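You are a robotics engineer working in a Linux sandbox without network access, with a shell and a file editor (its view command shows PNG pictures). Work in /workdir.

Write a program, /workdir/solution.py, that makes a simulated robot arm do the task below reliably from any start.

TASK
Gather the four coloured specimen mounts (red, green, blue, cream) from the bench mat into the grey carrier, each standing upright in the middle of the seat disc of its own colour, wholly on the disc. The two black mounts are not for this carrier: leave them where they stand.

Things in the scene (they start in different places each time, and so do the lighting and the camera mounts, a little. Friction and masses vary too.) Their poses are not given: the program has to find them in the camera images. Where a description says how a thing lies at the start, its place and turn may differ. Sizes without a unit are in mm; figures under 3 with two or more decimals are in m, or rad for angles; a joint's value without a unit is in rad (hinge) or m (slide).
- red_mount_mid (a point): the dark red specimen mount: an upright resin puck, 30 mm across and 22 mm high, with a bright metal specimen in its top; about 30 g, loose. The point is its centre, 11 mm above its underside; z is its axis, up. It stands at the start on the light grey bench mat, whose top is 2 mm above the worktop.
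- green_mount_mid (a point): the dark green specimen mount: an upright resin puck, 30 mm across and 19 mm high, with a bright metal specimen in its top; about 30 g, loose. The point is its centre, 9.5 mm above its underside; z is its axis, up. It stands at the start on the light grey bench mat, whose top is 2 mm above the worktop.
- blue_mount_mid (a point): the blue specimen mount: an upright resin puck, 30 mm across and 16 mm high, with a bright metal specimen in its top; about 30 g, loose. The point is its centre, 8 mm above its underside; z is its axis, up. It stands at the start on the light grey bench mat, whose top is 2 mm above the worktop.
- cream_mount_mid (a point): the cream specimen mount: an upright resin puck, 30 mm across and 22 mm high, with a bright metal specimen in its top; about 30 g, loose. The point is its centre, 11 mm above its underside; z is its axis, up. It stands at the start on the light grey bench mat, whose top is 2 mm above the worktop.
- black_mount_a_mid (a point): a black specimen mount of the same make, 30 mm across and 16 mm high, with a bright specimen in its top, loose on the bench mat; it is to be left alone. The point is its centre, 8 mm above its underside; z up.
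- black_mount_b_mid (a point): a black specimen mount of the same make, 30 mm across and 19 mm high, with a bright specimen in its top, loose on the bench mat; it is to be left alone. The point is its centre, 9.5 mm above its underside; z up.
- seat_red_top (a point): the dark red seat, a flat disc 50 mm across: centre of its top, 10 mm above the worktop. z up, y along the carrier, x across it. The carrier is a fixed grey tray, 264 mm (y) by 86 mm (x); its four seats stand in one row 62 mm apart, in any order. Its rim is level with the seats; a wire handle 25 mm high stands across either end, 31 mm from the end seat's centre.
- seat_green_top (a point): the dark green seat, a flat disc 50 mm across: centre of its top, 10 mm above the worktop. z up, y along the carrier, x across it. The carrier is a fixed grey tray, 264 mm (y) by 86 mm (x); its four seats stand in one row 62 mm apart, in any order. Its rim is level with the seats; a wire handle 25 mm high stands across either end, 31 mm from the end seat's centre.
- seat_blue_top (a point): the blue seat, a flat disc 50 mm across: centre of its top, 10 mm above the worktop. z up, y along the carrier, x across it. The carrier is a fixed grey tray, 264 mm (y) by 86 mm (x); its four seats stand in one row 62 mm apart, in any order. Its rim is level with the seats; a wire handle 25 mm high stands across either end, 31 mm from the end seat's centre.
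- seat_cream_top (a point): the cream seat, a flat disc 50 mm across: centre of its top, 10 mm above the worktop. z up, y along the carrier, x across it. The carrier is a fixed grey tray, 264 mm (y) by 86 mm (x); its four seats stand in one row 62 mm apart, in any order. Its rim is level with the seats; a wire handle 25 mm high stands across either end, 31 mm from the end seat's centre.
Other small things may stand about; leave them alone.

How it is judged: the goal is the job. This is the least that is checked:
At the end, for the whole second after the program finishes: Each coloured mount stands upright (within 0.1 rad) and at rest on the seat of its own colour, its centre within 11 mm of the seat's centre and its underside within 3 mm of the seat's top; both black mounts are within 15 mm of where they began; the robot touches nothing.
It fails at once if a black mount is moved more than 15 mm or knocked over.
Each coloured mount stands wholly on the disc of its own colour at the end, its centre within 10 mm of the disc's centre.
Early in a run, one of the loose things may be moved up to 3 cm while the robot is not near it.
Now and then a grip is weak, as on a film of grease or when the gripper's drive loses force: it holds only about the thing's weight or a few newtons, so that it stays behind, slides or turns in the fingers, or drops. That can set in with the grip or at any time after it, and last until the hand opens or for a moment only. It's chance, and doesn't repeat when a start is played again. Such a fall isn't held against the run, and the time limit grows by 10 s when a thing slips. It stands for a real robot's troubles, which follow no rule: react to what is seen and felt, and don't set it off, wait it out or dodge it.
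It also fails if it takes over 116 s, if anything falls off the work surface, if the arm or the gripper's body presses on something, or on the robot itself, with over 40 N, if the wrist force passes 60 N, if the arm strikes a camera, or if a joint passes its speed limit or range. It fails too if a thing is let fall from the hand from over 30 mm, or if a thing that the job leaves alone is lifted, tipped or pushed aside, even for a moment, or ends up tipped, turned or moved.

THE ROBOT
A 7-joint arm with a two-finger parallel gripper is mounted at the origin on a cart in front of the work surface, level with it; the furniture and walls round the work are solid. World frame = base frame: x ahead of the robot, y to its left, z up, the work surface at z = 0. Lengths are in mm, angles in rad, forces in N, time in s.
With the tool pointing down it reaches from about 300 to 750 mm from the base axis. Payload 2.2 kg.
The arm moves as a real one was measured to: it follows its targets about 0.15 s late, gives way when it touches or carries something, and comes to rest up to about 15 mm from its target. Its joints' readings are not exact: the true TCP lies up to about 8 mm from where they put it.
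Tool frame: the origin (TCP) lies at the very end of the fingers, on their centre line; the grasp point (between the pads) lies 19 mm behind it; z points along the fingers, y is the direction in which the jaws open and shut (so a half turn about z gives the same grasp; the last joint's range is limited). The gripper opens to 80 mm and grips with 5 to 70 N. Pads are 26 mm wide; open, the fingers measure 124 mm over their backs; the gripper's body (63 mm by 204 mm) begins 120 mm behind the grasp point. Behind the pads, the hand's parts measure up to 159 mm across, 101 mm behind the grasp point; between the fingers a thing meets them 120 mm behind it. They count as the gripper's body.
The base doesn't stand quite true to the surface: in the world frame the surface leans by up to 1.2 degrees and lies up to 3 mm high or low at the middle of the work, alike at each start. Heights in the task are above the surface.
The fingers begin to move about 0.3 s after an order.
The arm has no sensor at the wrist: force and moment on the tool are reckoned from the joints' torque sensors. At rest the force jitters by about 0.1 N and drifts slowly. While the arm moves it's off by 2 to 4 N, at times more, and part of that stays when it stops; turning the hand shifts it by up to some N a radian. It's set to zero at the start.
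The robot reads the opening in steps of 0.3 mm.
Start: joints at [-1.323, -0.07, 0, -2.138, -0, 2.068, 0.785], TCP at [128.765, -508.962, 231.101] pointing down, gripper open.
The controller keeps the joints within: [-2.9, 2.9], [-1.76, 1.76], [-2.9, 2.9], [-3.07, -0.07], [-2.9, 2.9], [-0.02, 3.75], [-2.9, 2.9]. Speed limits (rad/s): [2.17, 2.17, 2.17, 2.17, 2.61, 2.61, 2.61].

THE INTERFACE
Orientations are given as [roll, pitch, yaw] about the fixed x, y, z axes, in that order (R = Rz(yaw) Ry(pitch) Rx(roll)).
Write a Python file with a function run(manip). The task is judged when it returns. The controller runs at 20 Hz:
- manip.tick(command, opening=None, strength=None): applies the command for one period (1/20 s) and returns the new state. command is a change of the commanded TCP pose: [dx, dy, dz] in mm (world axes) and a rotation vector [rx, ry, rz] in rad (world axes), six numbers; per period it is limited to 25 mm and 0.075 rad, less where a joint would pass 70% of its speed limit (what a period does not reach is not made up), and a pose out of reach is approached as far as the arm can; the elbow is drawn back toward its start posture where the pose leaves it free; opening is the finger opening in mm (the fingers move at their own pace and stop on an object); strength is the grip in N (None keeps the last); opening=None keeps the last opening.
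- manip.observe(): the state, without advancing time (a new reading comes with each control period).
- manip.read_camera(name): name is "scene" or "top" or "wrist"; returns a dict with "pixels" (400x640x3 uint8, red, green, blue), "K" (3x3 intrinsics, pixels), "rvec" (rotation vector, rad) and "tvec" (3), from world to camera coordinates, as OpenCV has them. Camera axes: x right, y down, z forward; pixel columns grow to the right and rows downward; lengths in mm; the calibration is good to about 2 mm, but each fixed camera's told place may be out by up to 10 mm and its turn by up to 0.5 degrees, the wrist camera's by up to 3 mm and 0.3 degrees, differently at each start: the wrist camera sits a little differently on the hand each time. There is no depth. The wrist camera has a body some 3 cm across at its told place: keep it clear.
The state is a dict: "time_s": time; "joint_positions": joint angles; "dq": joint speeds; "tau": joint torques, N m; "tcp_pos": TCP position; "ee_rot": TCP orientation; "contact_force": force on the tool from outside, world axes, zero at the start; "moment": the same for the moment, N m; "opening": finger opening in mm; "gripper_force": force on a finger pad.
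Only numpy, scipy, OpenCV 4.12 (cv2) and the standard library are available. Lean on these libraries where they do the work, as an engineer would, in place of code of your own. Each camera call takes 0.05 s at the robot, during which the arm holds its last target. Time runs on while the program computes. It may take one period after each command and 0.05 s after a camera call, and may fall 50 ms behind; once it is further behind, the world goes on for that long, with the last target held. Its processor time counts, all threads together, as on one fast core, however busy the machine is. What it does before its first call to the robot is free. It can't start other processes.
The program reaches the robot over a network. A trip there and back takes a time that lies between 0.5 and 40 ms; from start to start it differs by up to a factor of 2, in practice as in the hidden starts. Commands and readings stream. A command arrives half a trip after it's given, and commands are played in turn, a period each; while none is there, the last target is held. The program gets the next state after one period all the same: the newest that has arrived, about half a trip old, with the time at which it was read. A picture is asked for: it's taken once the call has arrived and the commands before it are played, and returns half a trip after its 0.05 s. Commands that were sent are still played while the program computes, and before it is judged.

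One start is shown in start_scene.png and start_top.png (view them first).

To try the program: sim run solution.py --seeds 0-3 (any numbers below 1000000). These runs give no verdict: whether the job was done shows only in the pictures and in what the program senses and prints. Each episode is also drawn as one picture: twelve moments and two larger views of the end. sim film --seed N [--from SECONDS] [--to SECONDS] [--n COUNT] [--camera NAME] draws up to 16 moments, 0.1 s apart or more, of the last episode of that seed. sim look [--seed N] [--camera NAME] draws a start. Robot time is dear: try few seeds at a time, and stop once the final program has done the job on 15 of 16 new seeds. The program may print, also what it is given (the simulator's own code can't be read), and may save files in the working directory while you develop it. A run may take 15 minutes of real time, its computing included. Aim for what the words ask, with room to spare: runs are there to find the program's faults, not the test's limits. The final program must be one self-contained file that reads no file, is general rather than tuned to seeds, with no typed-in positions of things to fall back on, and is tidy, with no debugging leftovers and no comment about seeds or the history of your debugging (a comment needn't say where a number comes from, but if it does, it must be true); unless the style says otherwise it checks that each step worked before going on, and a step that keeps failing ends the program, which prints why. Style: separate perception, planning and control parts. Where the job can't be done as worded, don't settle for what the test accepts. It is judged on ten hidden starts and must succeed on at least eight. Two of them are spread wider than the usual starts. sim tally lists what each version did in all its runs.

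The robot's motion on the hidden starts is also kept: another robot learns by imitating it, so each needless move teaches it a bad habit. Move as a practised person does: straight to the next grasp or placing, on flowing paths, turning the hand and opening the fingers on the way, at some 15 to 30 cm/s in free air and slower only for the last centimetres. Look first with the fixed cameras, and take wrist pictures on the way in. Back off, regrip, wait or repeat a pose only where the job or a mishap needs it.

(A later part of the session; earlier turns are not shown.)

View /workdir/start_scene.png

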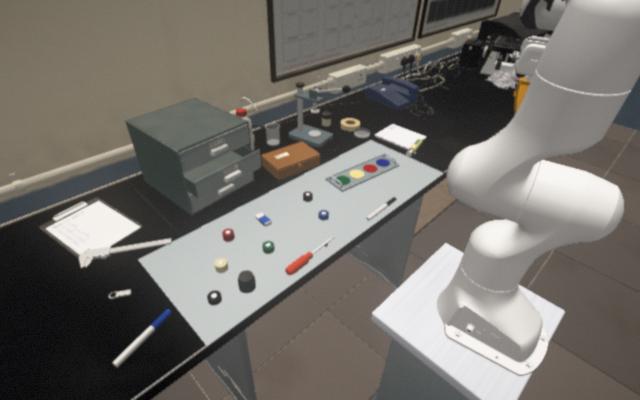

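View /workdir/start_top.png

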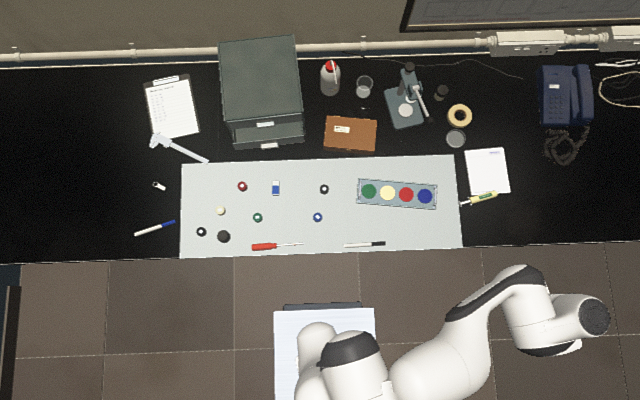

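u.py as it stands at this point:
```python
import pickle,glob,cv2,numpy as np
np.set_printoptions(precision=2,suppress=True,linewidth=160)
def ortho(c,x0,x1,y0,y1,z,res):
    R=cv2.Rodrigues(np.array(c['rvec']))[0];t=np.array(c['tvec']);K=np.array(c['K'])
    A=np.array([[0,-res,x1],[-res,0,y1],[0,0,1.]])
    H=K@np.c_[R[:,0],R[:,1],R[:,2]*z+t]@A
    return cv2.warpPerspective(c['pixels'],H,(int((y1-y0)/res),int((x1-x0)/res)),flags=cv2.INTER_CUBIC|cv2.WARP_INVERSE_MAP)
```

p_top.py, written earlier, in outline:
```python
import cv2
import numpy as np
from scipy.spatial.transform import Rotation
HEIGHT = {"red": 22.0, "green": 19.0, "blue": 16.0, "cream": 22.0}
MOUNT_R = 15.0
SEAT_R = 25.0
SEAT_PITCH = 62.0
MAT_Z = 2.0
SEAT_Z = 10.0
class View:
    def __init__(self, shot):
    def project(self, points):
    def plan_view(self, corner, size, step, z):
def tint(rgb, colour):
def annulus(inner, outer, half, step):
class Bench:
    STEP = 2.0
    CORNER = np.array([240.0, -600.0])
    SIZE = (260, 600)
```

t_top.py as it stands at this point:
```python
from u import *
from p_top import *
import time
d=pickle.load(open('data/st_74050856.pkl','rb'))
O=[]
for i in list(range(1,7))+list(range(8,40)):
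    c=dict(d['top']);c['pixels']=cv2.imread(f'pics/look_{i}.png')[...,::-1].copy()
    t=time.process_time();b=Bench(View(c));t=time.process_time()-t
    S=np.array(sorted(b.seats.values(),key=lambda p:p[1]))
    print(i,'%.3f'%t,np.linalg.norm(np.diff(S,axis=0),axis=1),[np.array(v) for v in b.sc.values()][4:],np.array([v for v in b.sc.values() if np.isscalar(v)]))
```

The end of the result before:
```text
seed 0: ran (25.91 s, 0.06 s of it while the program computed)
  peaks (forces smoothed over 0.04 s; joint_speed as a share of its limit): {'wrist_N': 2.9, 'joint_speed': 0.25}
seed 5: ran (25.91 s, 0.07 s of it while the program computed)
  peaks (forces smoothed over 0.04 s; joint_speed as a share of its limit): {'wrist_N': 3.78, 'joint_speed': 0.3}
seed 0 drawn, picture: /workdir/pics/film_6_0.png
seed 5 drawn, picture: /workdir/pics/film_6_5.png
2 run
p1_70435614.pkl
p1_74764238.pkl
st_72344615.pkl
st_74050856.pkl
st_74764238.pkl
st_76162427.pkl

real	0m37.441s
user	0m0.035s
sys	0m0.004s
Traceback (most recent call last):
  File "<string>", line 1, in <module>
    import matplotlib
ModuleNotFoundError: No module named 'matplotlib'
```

```bash
cd /workdir; ls data/p1*; python3 -c "
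from u import *
import glob
for k,f in enumerate(sorted(glob.glob('data/p1*'))):
  L,P,S,M=pickle.load(open(f,'rb'))
  print(S,M)
  print([(i,p[0]) for i,p in enumerate(P)])
  I=[p[2]['pixels'] for p in P if p[0] in('seat','cream','green','30','80')]+[P[11][2]['pixels']]
  cv2.imwrite(f'm{k}.png',np.vstack([np.hstack(I[i:i+3]) for i in (0,3,6)])[...,::-1])
  if k==1:
    for i,(c,s) in enumerate(L):
      if i%3==0: print(i,'%.2f'%s['time_s'],c,s['tcp_pos']-c[:3],np.array([(s['ee_rot'][0]%6.2832-3.1416),s['ee_rot'][1],s['ee_rot'][2]-c[3]])*100,s['contact_force'],'%.1f'%s['opening'])
"
```

View /workdir/m0.png

View /workdir/m1.png

```text
data/p1_70435614.pkl
data/p1_74764238.pkl
{'red': array([528., -36.]), 'green': array([ 514., -158.]), 'blue': array([ 508., -220.]), 'cream': array([522., -98.])} {'red': array([422., 148.]), 'green': array([434., 230.]), 'blue': array([552., 216.]), 'cream': array([622., 294.])}
[(0, 'top'), (1, 'seat_mv'), (2, 'seat_mv'), (3, 'seat_mv'), (4, 'seat_mv'), (5, 'seat_mv'), (6, 'seat_mv'), (7, 'seat'), (8, 'seat'), (9, 'cream_mv'), (10, 'cream_mv'), (11, 'cream_mv'), (12, 'cream_mv'), (13, 'cream_mv'), (14, 'cream_mv'), (15, 'cream'), (16, 'cream_mv'), (17, 'cream_mv'), (18, 'cream_mv'), (19, 'cream_mv'), (20, 'cream_mv'), (21, 'cream_mv'), (22, 'cream_mv'), (23, 'cream'), (24, 'green_mv'), (25, 'green_mv'), (26, 'green_mv'), (27, 'green_mv'), (28, 'green_mv'), (29, 'green_mv'), (30, 'green'), (31, 'green_mv'), (32, 'green_mv'), (33, 'green_mv'), (34, 'green_mv'), (35, 'green_mv'), (36, 'green_mv'), (37, 'green_mv'), (38, 'green'), (39, 'step'), (40, 'step'), (41, 'step'), (42, 'step'), (43, 'step'), (44, 'step'), (45, 'step'), (46, 'step'), (47, 'step'), (48, '30'), (49, '80')]
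{'red': array([ 472., -208.]), 'green': array([ 486., -148.]), 'blue': array([ 460., -268.]), 'cream': array([ 446., -328.])} {'red': array([488., 396.]), 'green': array([568., 244.]), 'blue': array([562., 104.]), 'cream': array([436.,  96.])}
[(0, 'top'), (1, 'seat_mv'), (2, 'seat_mv'), (3, 'seat_mv'), (4, 'seat_mv'), (5, 'seat_mv'), (6, 'seat_mv'), (7, 'seat'), (8, 'seat'), (9, 'cream_mv'), (10, 'cream_mv'), (11, 'cream_mv'), (12, 'cream_mv'), (13, 'cream_mv'), (14, 'cream_mv'), (15, 'cream'), (16, 'cream_mv'), (17, 'cream_mv'), (18, 'cream_mv'), (19, 'cream_mv'), (20, 'cream_mv'), (21, 'cream_mv'), (22, 'cream_mv'), (23, 'cream'), (24, 'green_mv'), (25, 'green_mv'), (26, 'green_mv'), (27, 'green_mv'), (28, 'green_mv'), (29, 'green_mv'), (30, 'green'), (31, 'green_mv'), (32, 'green_mv'), (33, 'green_mv'), (34, 'green_mv'), (35, 'green_mv'), (36, 'green_mv'), (37, 'green_mv'), (38, 'green'), (39, 'step'), (40, 'step'), (41, 'step'), (42, 'step'), (43, 'step'), (44, 'step'), (45, 'step'), (46, 'step'), (47, 'step'), (48, '30'), (49, '80')]
0 0.11 [ 128.75 -508.4   230.53   -1.32] [-0.03 -0.02  0.01] [-0.    0.12 -0.01] [ 0.   -0.04  0.05] 80.6
3 0.26 [ 130.34 -507.5   230.03   -1.32] [-1.62 -0.92  0.51] [-0.    0.12 -0.67] [-0.05 -0.    0.07] 80.6
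6 0.41 [ 136.54 -503.98  228.06   -1.29] [-6.76 -3.98  2.26] [-0.02  0.16 -3.04] [-0.61 -0.72  0.46] 79.0
9 0.56 [ 149.19 -496.78  224.05   -1.24] [-13.47  -7.58   4.13] [-0.08  0.63 -6.84] [-1.58 -0.6  -0.29] 65.7
12 0.78 [ 168.92 -485.56  217.8    -1.16] [-16.97  -8.54   4.62] [-0.17  1.88 -9.72] [-1.84  0.44 -0.41] 50.5
15 0.93 [ 195.31 -470.55  209.44   -1.05] [-28.16 -14.24   7.4 ] [ -0.17   2.71 -14.1 ] [-1.79 -0.63 -0.28] 50.0
18 1.07 [ 227.16 -452.44  199.35   -0.91] [-31.93 -17.11   8.25] [ -0.22   3.13 -17.08] [-2.37 -0.61 -0.25] 50.0
21 1.28 [ 262.69 -432.24  188.09   -0.76] [-24.43 -11.68   6.32] [ -0.3    3.13 -15.36] [-1.38  0.83  0.36] 50.0
24 1.43 [ 299.74 -411.17  176.35   -0.61] [-39.68 -18.95  11.82] [ -0.35   2.74 -19.64] [-4.35 -0.74  0.19] 50.0
27 1.58 [ 336.03 -390.54  164.85   -0.46] [-40.08 -16.66  14.14] [ -0.41   2.27 -20.12] [-2.78  0.06 -0.13] 50.0
30 1.79 [ 369.32 -371.6   154.3    -0.32] [-22.41  -3.16   7.79] [  0.12   1.58 -13.66] [-2.16  0.64 -0.9 ] 50.0
33 1.94 [ 397.7  -355.47  145.31   -0.2 ] [-31.13  -7.44   8.53] [  0.62   1.18 -15.82] [-4.85 -0.94 -0.47] 50.0
36 2.09 [ 419.74 -342.93  138.32   -0.11] [-27.96  -5.63   9.26] [  1.15   0.47 -14.26] [-5.24 -1.12 -1.04] 50.0
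39 2.24 [ 434.74 -334.4   133.57   -0.05] [-18.43   1.24   6.53] [  1.42   0.25 -10.84] [-4.89 -0.86 -0.4 ] 50.0
42 2.45 [ 442.95 -329.73  130.97   -0.01] [-10.08   4.13   2.35] [ 1.56  0.4  -6.26] [-5.32 -1.59 -0.76] 50.0
45 2.60 [ 445.78 -328.12  130.07   -0.  ] [-7.4   4.28  1.87] [ 1.61  0.35 -4.21] [-4.72 -2.23 -0.77] 50.0
48 2.75 [ 446. -328.  130.    0.] [-3.47  6.97  1.12] [ 1.67  0.32 -2.48] [-5.07 -2.25 -0.85] 50.0
51 2.97 [ 446. -328.  130.    0.] [-3.66  5.9   0.97] [ 1.54  0.39 -1.9 ] [-4.7  -2.07 -0.48] 50.0
54 3.12 [ 446. -328.  130.    0.] [-3.91  5.43  0.93] [ 1.46  0.45 -1.8 ] [-4.13 -1.9  -0.99] 50.0
57 3.27 [ 446. -328.  130.    0.] [-3.88  5.43  0.85] [ 1.37  0.53 -1.71] [-4.13 -1.95 -0.66] 50.0
60 3.53 [ 446.   -328.    129.82    0.  ] [-4.08  5.01  0.93] [ 1.2   0.66 -1.62] [-4.73 -1.64 -0.59] 50.0
63 3.68 [ 446.   -328.    121.72    0.  ] [-4.17  4.95  8.88] [ 1.16  0.72 -1.59] [-4.77 -1.62 -0.34] 50.0
66 3.83 [ 446.   -328.     99.28    0.  ] [-3.99  5.   26.41] [ 1.37  0.87 -1.6 ] [-4.75 -2.46  1.35] 50.0
69 3.98 [ 446.   -328.     72.02    0.  ] [-4.04  6.25 32.62] [ 2.05  0.94 -1.62] [-5.41 -1.4   1.11] 50.0
72 4.13 [ 446.  -328.    53.9    0. ] [-4.67  7.13 19.98] [ 2.62  1.11 -1.34] [-4.54 -2.71 -0.57] 50.0
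75 4.28 [ 446. -328.   50.    0.] [-3.58  6.49  1.87] [ 2.79  1.01 -1.09] [-4.57 -2.16 -1.83] 50.0
78 4.43 [ 446. -328.   50.    0.] [-2.3   5.61 -3.08] [ 2.52  0.74 -1.04] [-5.87 -1.75 -1.14] 50.0
81 4.58 [ 446. -328.   50.    0.] [-1.16  4.85 -2.43] [ 2.22  0.61 -0.94] [-5.34 -2.28 -0.63] 50.0
84 4.73 [ 446. -328.   50.    0.] [-1.37  4.51 -2.51] [ 2.07  0.71 -0.93] [-5.57 -2.2  -0.7 ] 50.0
87 4.88 [ 446. -328.   50.    0.] [-1.62  4.17 -2.62] [ 1.94  0.81 -0.92] [-5.55 -2.23 -0.86] 50.0
90 5.09 [ 445.98 -327.06   50.13    0.  ] [-1.75  2.98 -2.86] [ 1.78  0.92 -0.88] [-5.61 -2.18 -0.86] 50.0
93 5.24 [ 445.84 -321.19   50.96    0.  ] [-1.41 -2.55 -3.76] [ 1.7   0.99 -0.75] [-5.83 -2.51 -0.78] 50.0
96 5.39 [ 445.51 -307.32   52.93    0.  ] [  1.18 -12.97  -5.82] [1.69 1.03 0.02] [-5.25 -2.74 -0.42] 50.0
99 5.60 [ 444.96 -284.11   56.21    0.  ] [  3.54 -18.91  -9.07] [1.93 1.71 1.55] [-5.54 -1.98 -0.5 ] 50.0
102 5.75 [ 444.2  -251.68   60.8     0.  ] [  3.46 -34.76 -11.03] [1.84 2.2  1.82] [-4.75 -3.66 -0.08] 50.0
105 5.90 [ 443.25 -211.31   66.51    0.  ] [  4.79 -43.6  -13.  ] [1.75 2.74 2.27] [-5.65 -4.53 -0.27] 50.0
108 6.12 [ 442.16 -165.17   73.04    0.  ] [  5.86 -27.23 -10.59] [1.28 3.28 3.  ] [-4.71 -0.24 -1.12] 50.0
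111 6.27 [ 441. -116.   80.    0.] [  3.58 -47.36 -11.22] [0.71 3.14 2.86] [-5.69 -4.24 -1.22] 50.0
114 6.42 [439.84 -66.83  86.96   0.  ] [  4.84 -52.85 -13.44] [0.75 2.96 2.9 ] [-6.43 -3.74 -0.65] 50.0
117 6.57 [438.75 -20.69  93.49   0.  ] [  7.73 -43.99 -12.97] [0.39 2.12 3.4 ] [-5.33 -1.7  -0.88] 50.0
120 6.78 [437.8   19.68  99.2    0.  ] [  6.66 -31.33  -8.85] [-0.48  0.46  3.24] [-6.56 -2.85 -0.46] 50.0
123 6.93 [437.04  52.11 103.79   0.  ] [  7.62 -37.05  -9.73] [-0.42 -0.36  2.69] [-4.92 -3.28 -0.25] 50.0
126 7.08 [436.49  75.32 107.07   0.  ] [  6.52 -23.6   -9.99] [-0.4  -0.89  2.93] [-5.23 -1.12 -0.64] 50.0
129 7.29 [436.16  89.19 109.04   0.  ] [ 4.89 -8.98 -6.73] [-0.59 -1.32  2.64] [-4.87 -1.93 -0.96] 50.0
132 7.44 [436.02  95.06 109.87   0.  ] [ 4.87 -8.84 -6.12] [-0.56 -1.33  2.17] [-4.51 -3.79 -1.44] 50.0
135 7.59 [436.  96. 110.   0.] [ 4.41 -2.88 -5.15] [-0.51 -1.36  2.04] [-4.09 -1.54 -0.98] 50.0
138 7.80 [436.  96. 110.   0.] [ 4.1  -1.38 -4.7 ] [-0.28 -1.3   1.7 ] [-3.77 -1.45 -1.11] 50.0
141 7.95 [436.  96. 110.   0.] [ 4.18 -1.92 -4.51] [-0.12 -1.27  1.5 ] [-3.71 -1.61 -0.92] 50.0
144 8.10 [436.  96. 110.   0.] [ 4.05 -1.34 -4.3 ] [ 0.04 -1.26  1.47] [-3.48 -1.28 -0.72] 50.0
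147 8.25 [436.  96. 110.   0.] [ 3.94 -0.78 -4.08] [ 0.22 -1.24  1.39] [-3.98 -1.83 -0.5 ] 50.0
150 8.52 [436.    96.   106.18   0.  ] [ 3.82 -0.25  0.  ] [ 0.45 -1.21  1.29] [-4.14 -1.98 -0.27] 50.0
153 8.67 [436.    96.    89.77   0.  ] [ 3.01 -0.13 15.8 ] [ 0.54 -1.04  1.15] [-4.28 -1.84  0.46] 50.0
156 8.88 [436.    96.    68.55   0.  ] [-6.25 -0.37 22.25] [0.66 1.79 0.79] [-5.13 -1.37  0.29] 50.0
159 9.03 [436.    96.    56.28   0.  ] [-7.16 -0.79 17.51] [0.66 2.14 0.69] [-5.78 -3.31 -0.01] 50.0
162 9.24 [436.  96.  55.   0.] [-6.96 -0.42 -0.91] [0.87 2.54 0.63] [-5.44 -2.16 -0.08] 50.0
165 9.39 [436.  96.  55.   0.] [-5.84 -0.12 -1.89] [0.92 2.25 0.62] [-5.15 -1.92  0.69] 50.0
168 9.60 [436.  96.  55.   0.] [-5.42  0.37 -1.62] [0.93 2.15 0.65] [-5.19 -2.35  0.17] 50.0
171 9.75 [436.  96.  55.   0.] [-5.4   0.24 -1.63] [0.92 2.15 0.62] [-5.22 -2.7   0.1 ] 50.0
174 9.96 [436.  96.  55.   0.] [-5.4   0.23 -1.63] [0.91 2.15 0.63] [-5.12 -2.83  0.41] 50.0
177 10.11 [436.  96.  55.   0.] [-5.4   0.22 -1.64] [0.91 2.15 0.63] [-5.25 -2.66  0.47] 50.0
180 10.32 [436.  96.  55.   0.] [-5.4   0.22 -1.65] [0.9  2.15 0.63] [-5.1  -2.73  0.5 ] 50.0
183 10.47 [436.  96.  55.   0.] [-5.4   0.19 -1.65] [0.89 2.15 0.63] [-5.   -2.71  0.41] 50.0
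186 10.69 [436.  96.  55.   0.] [-5.41  0.19 -1.66] [0.89 2.15 0.64] [-5.   -2.63  0.44] 50.0
189 10.84 [436.  96.  55.   0.] [-5.4   0.17 -1.66] [0.88 2.15 0.63] [-5.   -2.63  0.58] 50.0
192 11.11 [436.01  96.01  55.     0.  ] [-5.42  0.16 -1.67] [0.87 2.15 0.64] [-5.13 -2.62  0.38] 50.0
195 11.26 [436.67  96.75  55.28   0.  ] [-6.07 -0.57 -1.94] [0.87 2.15 0.64] [-5.2  -2.76  0.39] 50.0
198 11.41 [439.25  99.64  56.35   0.  ] [-7.99 -2.84 -2.55] [0.89 2.02 0.66] [-5.41 -2.67 -0.11] 50.0
201 11.56 [444.52 105.55  58.55   0.  ] [-10.44  -5.83  -2.69] [0.99 1.46 0.69] [-5.49 -2.25 -0.52] 50.0
204 11.77 [452.72 114.75  61.97   0.  ] [-11.59  -7.42  -1.17] [1.23 0.11 0.78] [-5.39 -2.82 -0.67] 50.0
207 11.92 [463.7  127.06  66.54   0.  ] [-14.27 -11.94  -2.25] [ 1.48 -1.02  0.81] [-4.28 -2.34 -0.72] 50.0
210 12.07 [476.96 141.92  72.06   0.  ] [-14.87 -13.8   -2.95] [ 1.86 -2.18  0.9 ] [-5.02 -2.86 -1.27] 50.0
213 12.28 [491.74 158.49  78.22   0.  ] [-11.72  -9.57  -1.7 ] [ 2.14 -2.36  0.99] [-5.94 -1.35 -0.06] 50.0
216 12.43 [507.15 175.77  84.65   0.  ] [-17.13 -16.43  -4.74] [ 2.18 -2.2   0.91] [-5.38 -2.6  -1.54] 50.0
219 12.58 [522.25 192.7   90.94   0.  ] [-17.35 -16.23  -3.3 ] [ 2.4  -2.49  0.97] [-4.36 -1.86 -0.54] 50.0
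222 12.80 [536.1  208.23  96.71   0.  ] [-10.6   -6.48  -0.05] [ 2.64 -2.37  1.05] [-3.5  -0.65 -0.33] 50.0
225 12.95 [547.91 221.47 101.63   0.  ] [-13.61 -10.44  -3.59] [ 2.59 -1.82  0.98] [-5.25 -3.88 -0.65] 50.0
228 13.10 [557.07 231.75 105.45   0.  ] [-12.06  -9.    -2.49] [ 2.76 -1.84  0.96] [-4.83 -1.82 -0.58] 50.0
231 13.25 [563.31 238.75 108.05   0.  ] [-9.32 -3.94 -0.59] [ 2.91 -1.71  1.03] [-5.88 -2.6  -1.07] 50.0
234 13.46 [566.73 242.58 109.47   0.  ] [-4.99  0.06 -0.77] [ 2.81 -1.21  0.97] [-7.06 -1.79 -0.43] 50.0
237 13.61 [567.91 243.9  109.96   0.  ] [-3.01  0.89 -0.74] [ 2.7  -1.02  0.93] [-5.91 -2.25 -0.24] 50.0
240 13.76 [568. 244. 110.   0.] [-1.54  2.34 -0.01] [ 2.55 -0.96  0.97] [-5.26 -2.6  -0.94] 50.0
243 13.97 [568. 244. 110.   0.] [-1.18  1.92 -0.18] [ 2.29 -0.92  0.96] [-6.   -2.22 -0.44] 50.0
246 14.12 [568. 244. 110.   0.] [-1.05  1.57 -0.23] [ 2.17 -0.95  0.95] [-5.82 -2.05 -0.45] 50.0
249 14.27 [568. 244. 110.   0.] [-0.9   1.34 -0.25] [ 2.04 -1.01  0.96] [-6.09 -1.95 -0.33] 50.0
252 14.53 [568.   244.   109.82   0.  ] [-0.68  0.94 -0.13] [ 1.81 -1.1   0.97] [-5.83 -2.21 -0.17] 50.0
255 14.68 [568.   244.   102.04   0.  ] [-0.68  0.79  7.44] [ 1.74 -1.09  0.98] [-5.87 -1.95 -0.32] 50.0
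258 14.90 [568.  244.   82.5   0. ] [-4.56 -1.05 15.48] [0.99 0.62 0.96] [-4.7  -2.37  0.03] 50.0
261 15.05 [568.   244.    62.96   0.  ] [-7.84 -2.37 20.27] [0.41 2.22 0.92] [-5.6  -2.78  1.36] 50.0
264 15.26 [568.   244.    55.18   0.  ] [-7.33 -1.9   3.6 ] [0.37 2.74 0.84] [-5.17 -2.51 -0.81] 50.0
267 15.41 [568. 244.  55.   0.] [-6.46 -1.52 -2.46] [0.42 2.58 0.83] [-5.46 -2.77 -1.13] 50.0
270 15.62 [568. 244.  55.   0.] [-5.39 -1.16 -1.95] [0.41 2.27 0.87] [-5.4  -2.95 -0.51] 50.0
273 15.77 [568. 244.  55.   0.] [-5.32 -1.32 -1.99] [0.33 2.24 0.88] [-5.22 -2.71 -0.69] 50.0
276 15.97 [568. 244.  55.   0.] [-5.2  -1.62 -2.04] [0.2  2.19 0.89] [-5.49 -2.15 -0.73] 50.0
279 16.12 [568. 244.  55.   0.] [-5.14 -1.72 -2.06] [0.14 2.16 0.9 ] [-5.5  -2.13 -0.77] 50.0
282 16.34 [568. 244.  55.   0.] [-5.02 -1.97 -2.1 ] [0.02 2.1  0.91] [-5.7  -2.22 -0.46] 50.0
285 16.49 [568. 244.  55.   0.] [-4.98 -2.07 -2.12] [-0.04  2.08  0.92] [-5.58 -2.13 -0.62] 50.0
288 16.71 [568. 244.  55.   0.] [-4.87 -2.29 -2.15] [-0.14  2.03  0.93] [-5.63 -1.83 -0.72] 50.0
291 16.86 [568. 244.  55.   0.] [-4.83 -2.37 -2.16] [-0.19  2.01  0.94] [-5.61 -1.86 -0.74] 50.0
294 17.07 [568. 244.  55.   0.] [-4.74 -2.56 -2.19] [-0.28  1.97  0.95] [-5.5  -2.08 -0.58] 50.0
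297 17.27 [570. 244.  55.   0.] [-6.67 -2.67 -2.2 ] [-0.34  1.94  0.96] [-5.51 -2.07 -0.68] 50.0
300 17.43 [570. 244.  55.   0.] [-5.48 -2.92 -1.45] [-0.33  1.75  0.87] [-5.53 -2.8  -0.67] 50.0
303 17.57 [570. 244.  55.   0.] [-4.75 -3.18 -1.02] [-0.34  1.63  0.81] [-6.04 -3.59 -1.47] 50.0
306 17.78 [571. 244.  55.   0.] [-5.8  -3.09 -1.04] [-0.41  1.6   0.86] [-6.26 -3.28 -1.48] 50.0
309 17.93 [572. 244.  55.   0.] [-6.27 -3.29 -0.73] [-0.44  1.51  0.82] [-5.87 -3.11 -1.36] 50.0
312 18.08 [572. 244.  55.   0.] [-5.07 -3.68 -0.01] [-0.42  1.32  0.72] [-5.11 -2.78 -0.54] 50.0
315 18.23 [572. 244.  55.   0.] [-5.05 -3.65  0.  ] [-0.45  1.3   0.73] [-5.36 -2.97 -0.69] 50.0
318 18.45 [574. 244.  55.   0.] [-6.94 -3.66  0.07] [-0.51  1.27  0.75] [-5.38 -3.11 -0.7 ] 50.0
321 18.60 [574. 244.  55.   0.] [-5.59 -4.05  0.91] [-0.48  1.05  0.64] [-4.98 -2.97 -0.26] 50.0
324 18.75 [574. 244.  55.   0.] [-5.32 -4.14  1.07] [-0.49  1.01  0.62] [-5.4  -2.6  -0.71] 50.0
327 18.97 [574. 246.  55.   0.] [-5.38 -6.    1.06] [-0.53  0.99  0.66] [-5.1  -2.76 -0.71] 50.0
330 19.12 [574. 246.  55.   0.] [-5.56 -4.85  1.25] [-0.52  0.94  0.85] [-4.65 -2.43 -0.35] 50.0
333 19.27 [574. 246.  55.   0.] [-5.71 -3.94  1.38] [-0.53  0.9   1.  ] [-4.85 -2.1  -0.62] 50.0
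336 19.48 [574. 247.  55.   0.] [-5.49 -5.53  1.29] [-0.58  0.89  0.93] [-4.99 -2.24 -0.88] 50.0
339 19.62 [574. 248.  55.   0.] [-5.43 -5.84  1.36] [-0.57  0.85  1.02] [-4.62 -1.99 -0.45] 50.0
342 19.77 [574. 248.  55.   0.] [-5.49 -4.17  1.36] [-0.55  0.8   1.28] [-4.99 -1.91  0.1 ] 50.0
345 19.93 [574. 248.  55.   0.] [-5.34 -4.34  1.21] [-0.59  0.79  1.26] [-4.87 -2.11  0.11] 50.0
348 20.13 [574. 250.  55.   0.] [-5.14 -6.49  1.26] [-0.61  0.77  1.24] [-5.02 -1.87  0.31] 50.0
351 20.28 [574. 250.  55.   0.] [-5.16 -4.68  1.38] [-0.57  0.69  1.5 ] [-5.22 -2.42 -0.27] 50.0
354 20.43 [574. 250.  55.   0.] [-5.14 -4.28  1.22] [-0.6   0.69  1.57] [-4.73 -2.75 -0.31] 50.0
357 20.64 [574. 250.  57.   0.] [-4.87 -4.79 -0.81] [-0.63  0.67  1.49] [-4.35 -2.66 -0.54] 50.0
360 20.79 [574. 250.  57.   0.] [-4.   -4.33 -0.04] [-0.56  0.5   1.51] [-4.63 -2.18  0.08] 50.0
363 20.94 [574. 250.  57.   0.] [-3.51 -4.1   0.38] [-0.54  0.4   1.52] [-5.11 -2.44 -0.2 ] 50.0
366 21.16 [574. 250.  58.   0.] [-3.48 -4.18 -0.62] [-0.57  0.39  1.52] [-5.12 -2.44 -0.15] 50.0
369 21.31 [574. 250.  59.   0.] [-3.12 -4.04 -1.32] [-0.55  0.31  1.52] [-5.71 -1.96 -0.45] 50.0
372 21.46 [574. 250.  59.   0.] [-2.28 -3.7  -0.61] [-0.5   0.15  1.52] [-5.24 -1.52 -0.23] 50.0
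375 21.61 [574. 250.  59.   0.] [-2.23 -3.72 -0.58] [-0.51  0.14  1.52] [-5.31 -1.67 -0.39] 50.0
378 21.82 [574. 250.  61.   0.] [-2.13 -3.71 -2.51] [-0.52  0.12  1.53] [-5.27 -1.65 -0.42] 50.0
381 21.98 [574. 250.  61.   0.] [-1.15 -3.31 -1.68] [-0.45 -0.07  1.53] [-5.63 -1.7  -0.05] 50.0
384 22.12 [574. 250.  61.   0.] [-0.95 -3.25 -1.52] [-0.45 -0.11  1.53] [-5.65 -1.7  -0.19] 50.0
387 22.33 [574. 250.  61.   0.] [-0.94 -3.27 -1.52] [-0.46 -0.12  1.53] [-5.62 -1.64 -0.22] 50.0
390 22.48 [574. 250.  61.   0.] [-0.94 -3.29 -1.52] [-0.47 -0.12  1.53] [-5.6  -1.66 -0.2 ] 50.0
393 22.63 [574. 250.  61.   0.] [-0.93 -3.32 -1.52] [-0.48 -0.13  1.53] [-5.56 -1.65 -0.3 ] 44.4
396 22.78 [574. 250.  61.   0.] [-0.92 -3.33 -1.52] [-0.49 -0.13  1.53] [-5.46 -1.65 -0.34] 31.7
399 22.93 [574. 250.  61.   0.] [-0.91 -3.35 -1.53] [-0.5  -0.13  1.54] [-5.54 -1.52 -0.32] 30.1
402 23.08 [574. 250.  61.   0.] [-0.91 -3.37 -1.53] [-0.51 -0.14  1.54] [-5.52 -1.7  -0.25] 30.1
405 23.23 [574. 250.  61.   0.] [-0.9  -3.39 -1.53] [-0.52 -0.14  1.54] [-5.58 -1.68 -0.14] 30.1
408 23.44 [574. 250.  61.   0.] [-0.89 -3.41 -1.53] [-0.53 -0.15  1.54] [-5.6  -1.56 -0.29] 30.1
411 23.59 [574. 250.  61.   0.] [-0.89 -3.42 -1.53] [-0.53 -0.15  1.54] [-5.49 -1.7  -0.21] 30.1
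414 23.74 [574. 250.  61.   0.] [-0.88 -3.43 -1.53] [-0.54 -0.15  1.54] [-5.57 -1.75 -0.25] 31.7
417 23.89 [574. 250.  61.   0.] [-0.88 -3.43 -1.53] [-0.54 -0.15  1.54] [-5.57 -1.75 -0.32] 45.0
420 24.04 [574. 250.  61.   0.] [-0.88 -3.44 -1.53] [-0.54 -0.15  1.53] [-5.56 -1.73 -0.35] 59.9
423 24.19 [574. 250.  61.   0.] [-0.88 -3.44 -1.53] [-0.54 -0.15  1.53] [-5.57 -1.79 -0.3 ] 74.7
426 24.34 [574. 250.  61.   0.] [-0.88 -3.44 -1.54] [-0.54 -0.15  1.52] [-5.5  -1.89 -0.3 ] 79.8
429 24.49 [574. 250.  61.   0.] [-0.88 -3.44 -1.54] [-0.55 -0.15  1.52] [-5.48 -1.78 -0.27] 80.1
```

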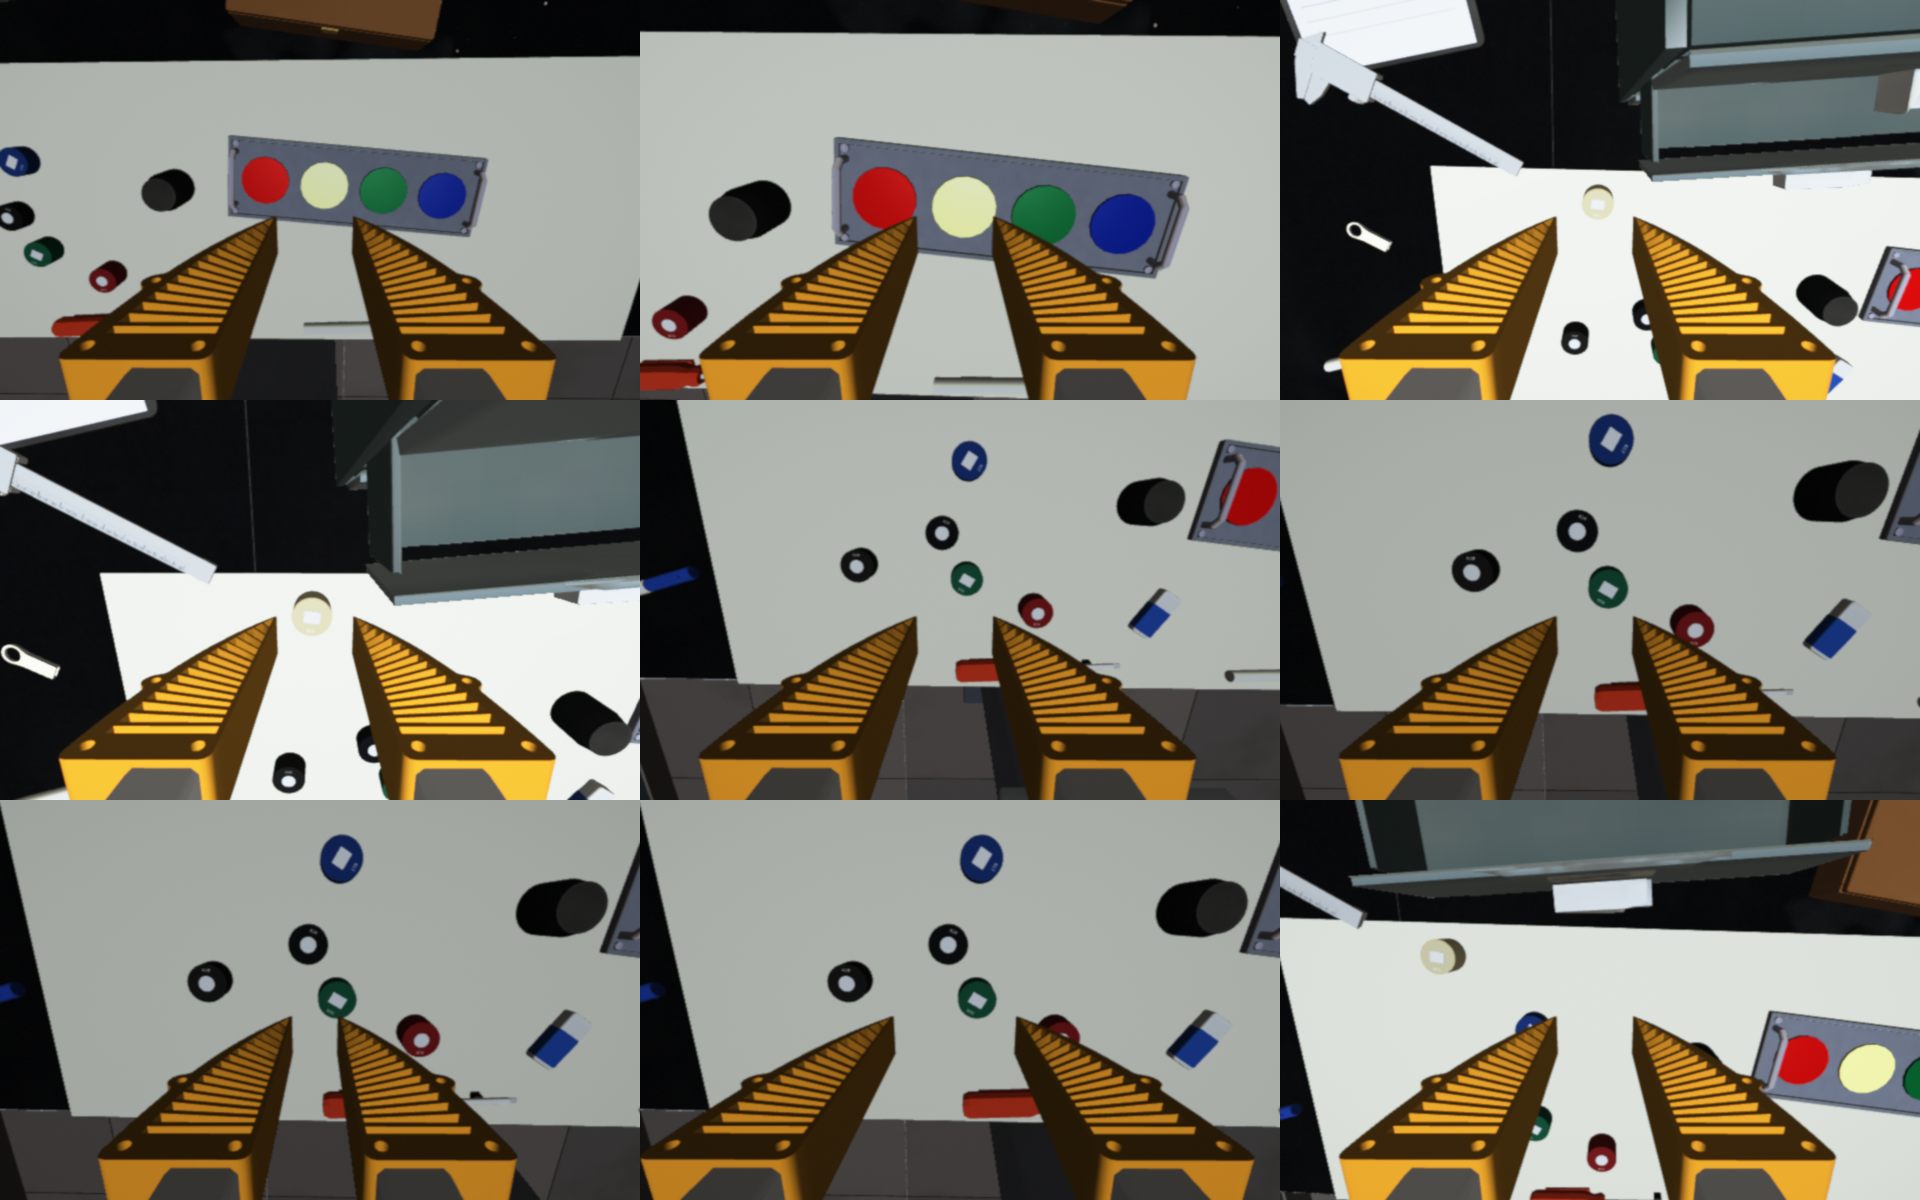

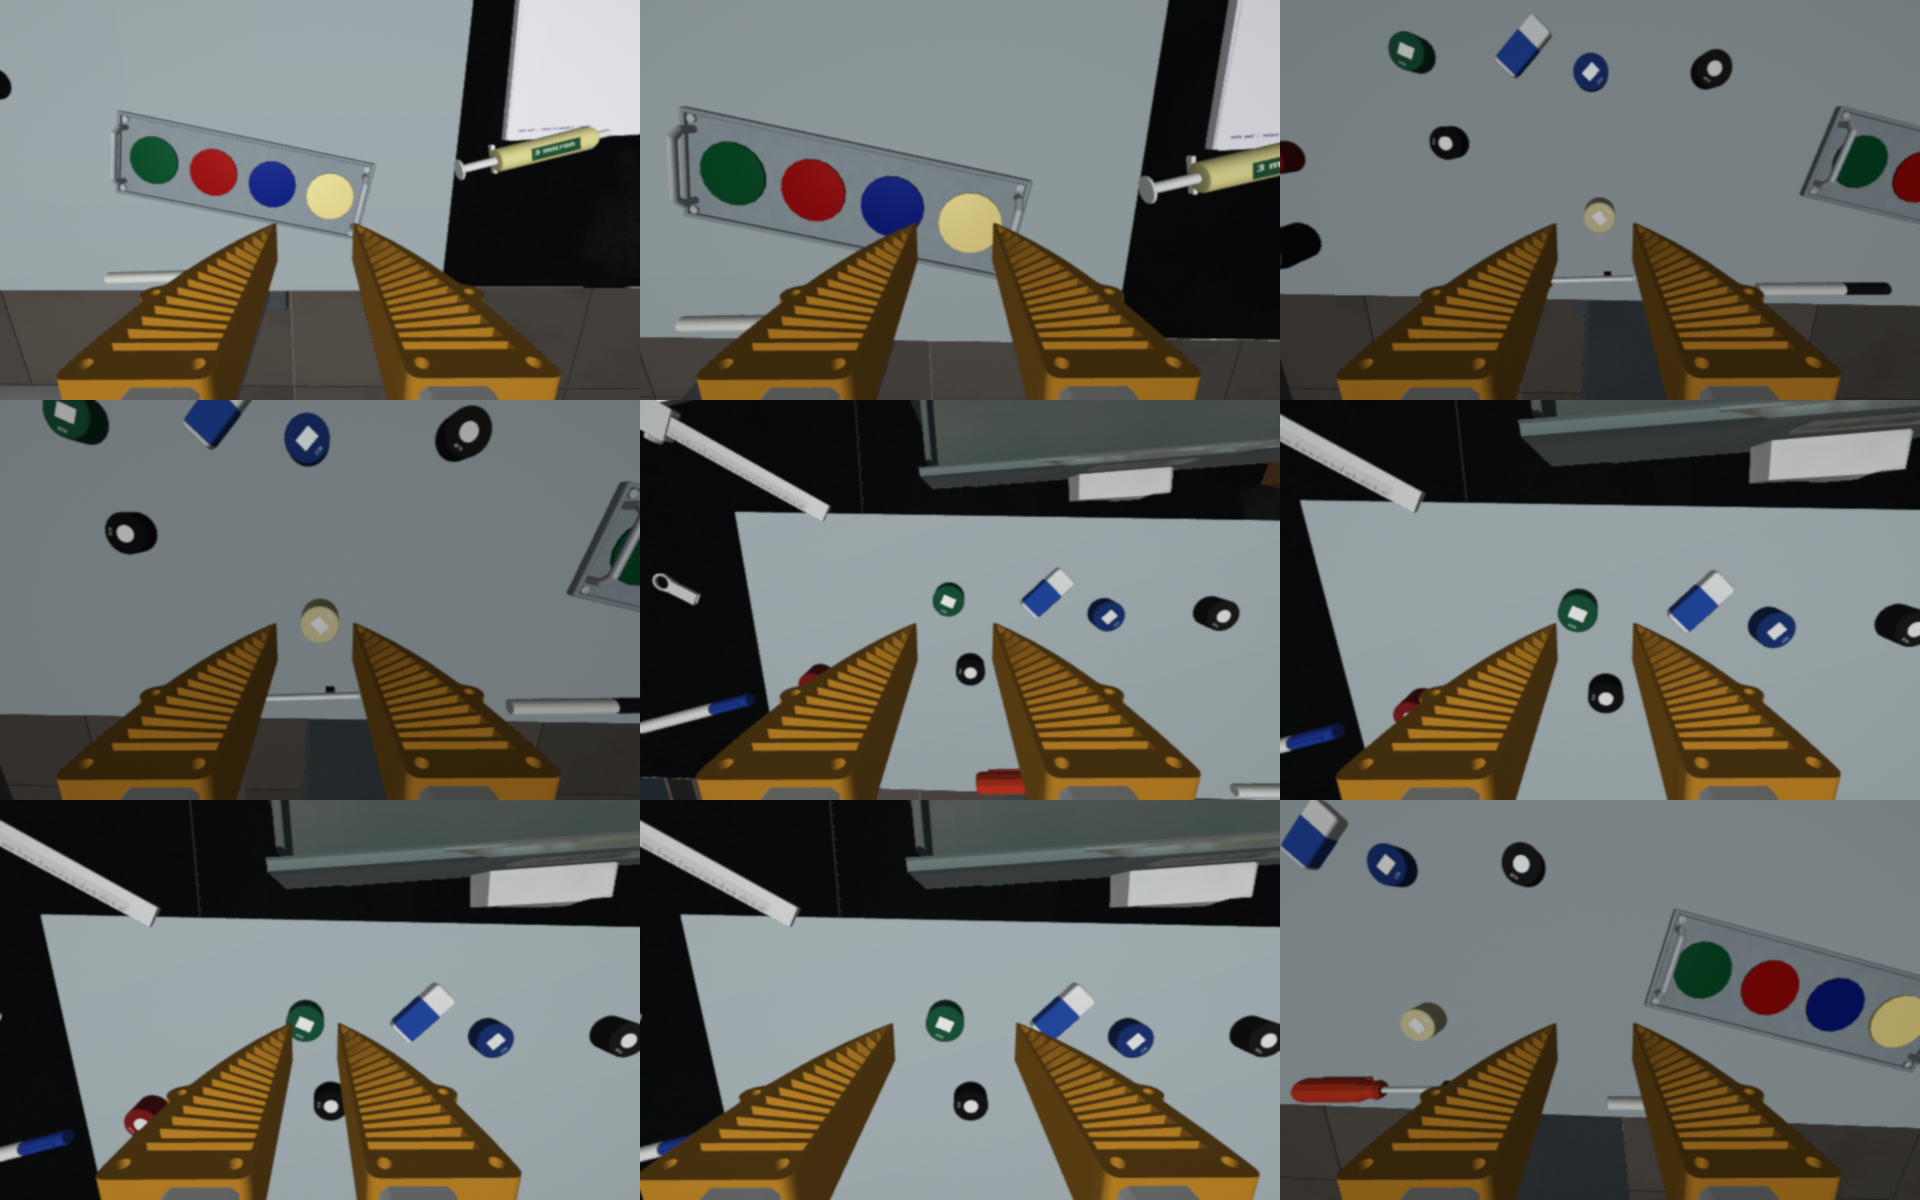

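```bash
cd /workdir; for s in $(seq 100 139); do sim look --seed $s --camera wrist; done | sed -n '1p;$p'; cat > t_f.py <<'E'
from u import *
from p_top import *
def feats(px):
    hsv=cv2.cvtColor(px,cv2.COLOR_RGB2HSV)
    m=cv2.inRange(hsv,(12,150,25),(28,255,255)); m[:195]=0
    n,lab,st,_=cv2.connectedComponentsWithStats(m)
    ids=sorted(1+np.argsort(-st[1:,4])[:2],key=lambda i:st[i,0]);o=[]
    for i,sg in zip(ids,(-1,1)):
        v,u=np.nonzero(lab==i)
        k=np.argsort(v+.5*sg*u)[:3];o+=[u[k].mean(),v[k].mean()]
        k=np.argsort(-sg*u+.0*v)[:3];o+=[u[k].mean(),v[k].mean()]
    return np.array(o)
if __name__=='__main__':
  F=np.array([feats(cv2.imread(f'pics/look_{i}.png')[...,::-1].copy()) for i in range(40,80)])
  print(F);print(F.mean(0),F.std(0),(F.max(0)+F.min(0))/2)
  for f in sorted(glob.glob('data/p1*')):
    L,P,S,M=pickle.load(open(f,'rb'))
    for p in P[-4:]+P[7:9]+P[15:16]: print(p[1]['opening'],feats(p[2]['pixels']))
  cv2.imwrite('m.png',cv2.resize(P[-3][2]['pixels'][200:,300:,::-1],None,fx=5,fy=5,interpolation=cv2.INTER_CUBIC))
  # response
  A=[];B=[];D=np.arange(0,.55,.05)
  for f in sorted(glob.glob('data/p1*')):
    L,P,S,M=pickle.load(open(f,'rb'))
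    t=np.array([s['time_s'] for c,s in L]);C=np.array([c[:3] for c,s in L]);X=np.array([s['tcp_pos'] for c,s in L])
    print(np.diff(t)[:22])
    for k in range(3):
      H=np.array([C[np.maximum(np.searchsorted(t,t-d+.02)-1,0),k] for d in D]).T
      A.append(np.diff(H,axis=0));B.append(np.diff(X[:,k]))
  from scipy.optimize import nnls
  for k in range(6): print(np.linalg.lstsq(A[k],B[k],rcond=None)[0])
  print(nnls(np.vstack(A),np.hstack(B)))
E
python3 t_f.py
```

View /workdir/m.png

```text
picture: /workdir/pics/look_40.png
picture: /workdir/pics/look_79.png
[[248.67 224.67   0.   396.33 376.33 224.67 611.   379.33]
 [249.67 224.33   0.   394.   377.33 223.67 617.   376.  ]
 [250.   218.33   3.   357.   376.   218.   603.   355.67]
 [251.   224.     3.   372.33 380.   224.   617.   373.33]
 [247.   224.     0.   392.   376.33 223.67 611.   377.33]
 [252.67 221.33   3.   370.   380.67 220.67 626.   367.33]
 [245.67 223.33   0.   385.33 377.33 221.33 619.   370.67]
 [250.67 221.33   3.   368.   377.   220.33 612.   365.33]
 [249.   224.     3.   371.67 377.   224.   604.   372.67]
 [253.67 220.33   4.   366.   381.33 220.33 626.   371.  ]
 [249.   224.     0.   391.   377.   224.   617.   378.67]
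 [250.67 222.33   0.   379.   378.   222.   616.   372.  ]
 [252.   221.33   0.   372.   379.33 220.33 623.   369.  ]
 [250.   217.33   0.   374.33 377.67 217.67 617.   362.67]
 [250.67 222.33   2.   368.   375.67 221.67 606.33 366.67]
 [249.67 217.67   6.   357.33 376.   218.   602.67 355.33]
 [247.   217.     0.   384.33 375.   217.   607.   360.  ]
 [251.   218.     5.   356.   375.33 218.33 605.   360.  ]
 [248.   220.33   0.   374.33 374.67 220.67 606.   366.  ]
 [250.67 226.33   0.   382.   377.67 226.67 618.   383.  ]
 [247.67 220.33   0.   376.33 374.33 220.33 605.   365.67]
 [252.   219.33   0.   376.   380.   219.33 626.   367.33]
 [250.67 221.67   5.   366.   378.   222.   608.   367.67]
 [248.67 222.33   0.   380.67 376.   222.   616.   373.  ]
 [250.33 223.67   3.   372.67 377.   223.   608.   371.33]
 [250.67 221.33   0.   371.33 378.33 221.33 619.   369.  ]
 [248.   222.33   0.   376.33 374.67 221.67 608.   372.  ]
 [248.   222.     0.   368.33 374.67 221.67 604.33 367.33]
 [252.   218.33   0.   363.   383.33 220.33 622.   363.33]
 [247.67 222.67   0.   370.33 374.33 222.67 604.   368.33]
 [254.   223.33   9.   372.33 380.33 222.33 620.   373.33]
 [247.67 219.33   0.   374.67 375.   219.   607.   362.  ]
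 [251.67 221.33   0.   378.33 378.33 221.33 622.   370.33]
 [249.   218.     0.   392.67 377.   218.   619.   368.33]
 [246.   219.     0.   364.   373.33 218.33 602.   361.33]
 [249.   221.     3.   363.   373.33 221.33 599.   361.33]
 [245.67 219.67   0.   367.   373.   220.   600.   361.67]
 [250.67 216.67   0.   366.67 379.   217.   618.   360.33]
 [243.67 219.33   0.   378.   370.67 219.67 601.   366.  ]
 [248.67 224.33   0.   389.33 376.33 224.33 613.   378.33]]
[249.46 221.21   1.3  374.45 376.82 221.07 612.13 368.25] [ 2.2   2.43  2.14 10.16  2.48  2.28  7.87  6.39] [248.83 221.5    4.5  376.17 377.   221.83 612.5  369.17]
50.008 [273.67 218.33  59.33 359.67 354.33 218.33 554.33 360.67]
50.008 [273.   218.    59.33 361.   354.33 218.33 554.67 361.33]
30.058 [289.   218.    98.33 358.67 339.33 217.33 516.   360.  ]
80.066 [250.67 218.33   0.   358.   378.   219.   613.   360.67]
50.008 [274.   218.    59.33 360.   354.33 218.33 555.   359.67]
50.008 [274.   218.33  60.   360.67 354.33 218.33 554.   360.  ]
50.008 [273.67 218.33  59.   356.   354.67 218.67 555.   359.  ]
50.008 [273.   225.    55.   378.   355.   225.   558.   375.67]
50.008 [273.   225.    55.   378.   355.   225.   558.   377.67]
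30.058 [289.   224.    95.   378.33 339.33 224.67 519.   375.67]
80.066 [250.67 225.33   0.   384.33 377.67 224.67 617.   374.  ]
50.008 [273.   225.    57.   379.33 354.33 225.33 559.   374.67]
50.008 [273.67 224.67  57.   379.   354.33 224.33 559.   378.33]
50.008 [273.   225.    57.   380.   354.67 224.67 559.   376.  ]
[0.05 0.05 0.05 0.05 0.05 0.05 0.05 0.05 0.05 0.11 0.05 0.05 0.05 0.05 0.05 0.05 0.05 0.05 0.05 0.11 0.05 0.05]
[0.05 0.05 0.05 0.05 0.05 0.05 0.05 0.05 0.05 0.12 0.05 0.05 0.05 0.05 0.05 0.05 0.05 0.05 0.05 0.11 0.05 0.05]
[ 0.24 -0.43  0.27  0.42  0.36  0.2   0.05 -0.03 -0.06 -0.04 -0.01]
[ 0.07 -0.32  0.25  0.45  0.44  0.3   0.12 -0.02 -0.1  -0.12 -0.08]
[ 0.06 -0.2   0.18  0.35  0.36  0.27  0.14 -0.02 -0.08 -0.04 -0.02]
[ 0.14 -0.32  0.25  0.42  0.39  0.25  0.09 -0.03 -0.08 -0.08 -0.04]
[ 0.   -0.3   0.27  0.47  0.46  0.3   0.12 -0.03 -0.11 -0.11 -0.08]
[ 0.11 -0.28  0.2   0.36  0.37  0.27  0.13 -0.01 -0.06 -0.06 -0.03]
(array([0.  , 0.  , 0.18, 0.36, 0.33, 0.17, 0.  , 0.  , 0.  , 0.  , 0.  ]), 28.231508900387226)
```

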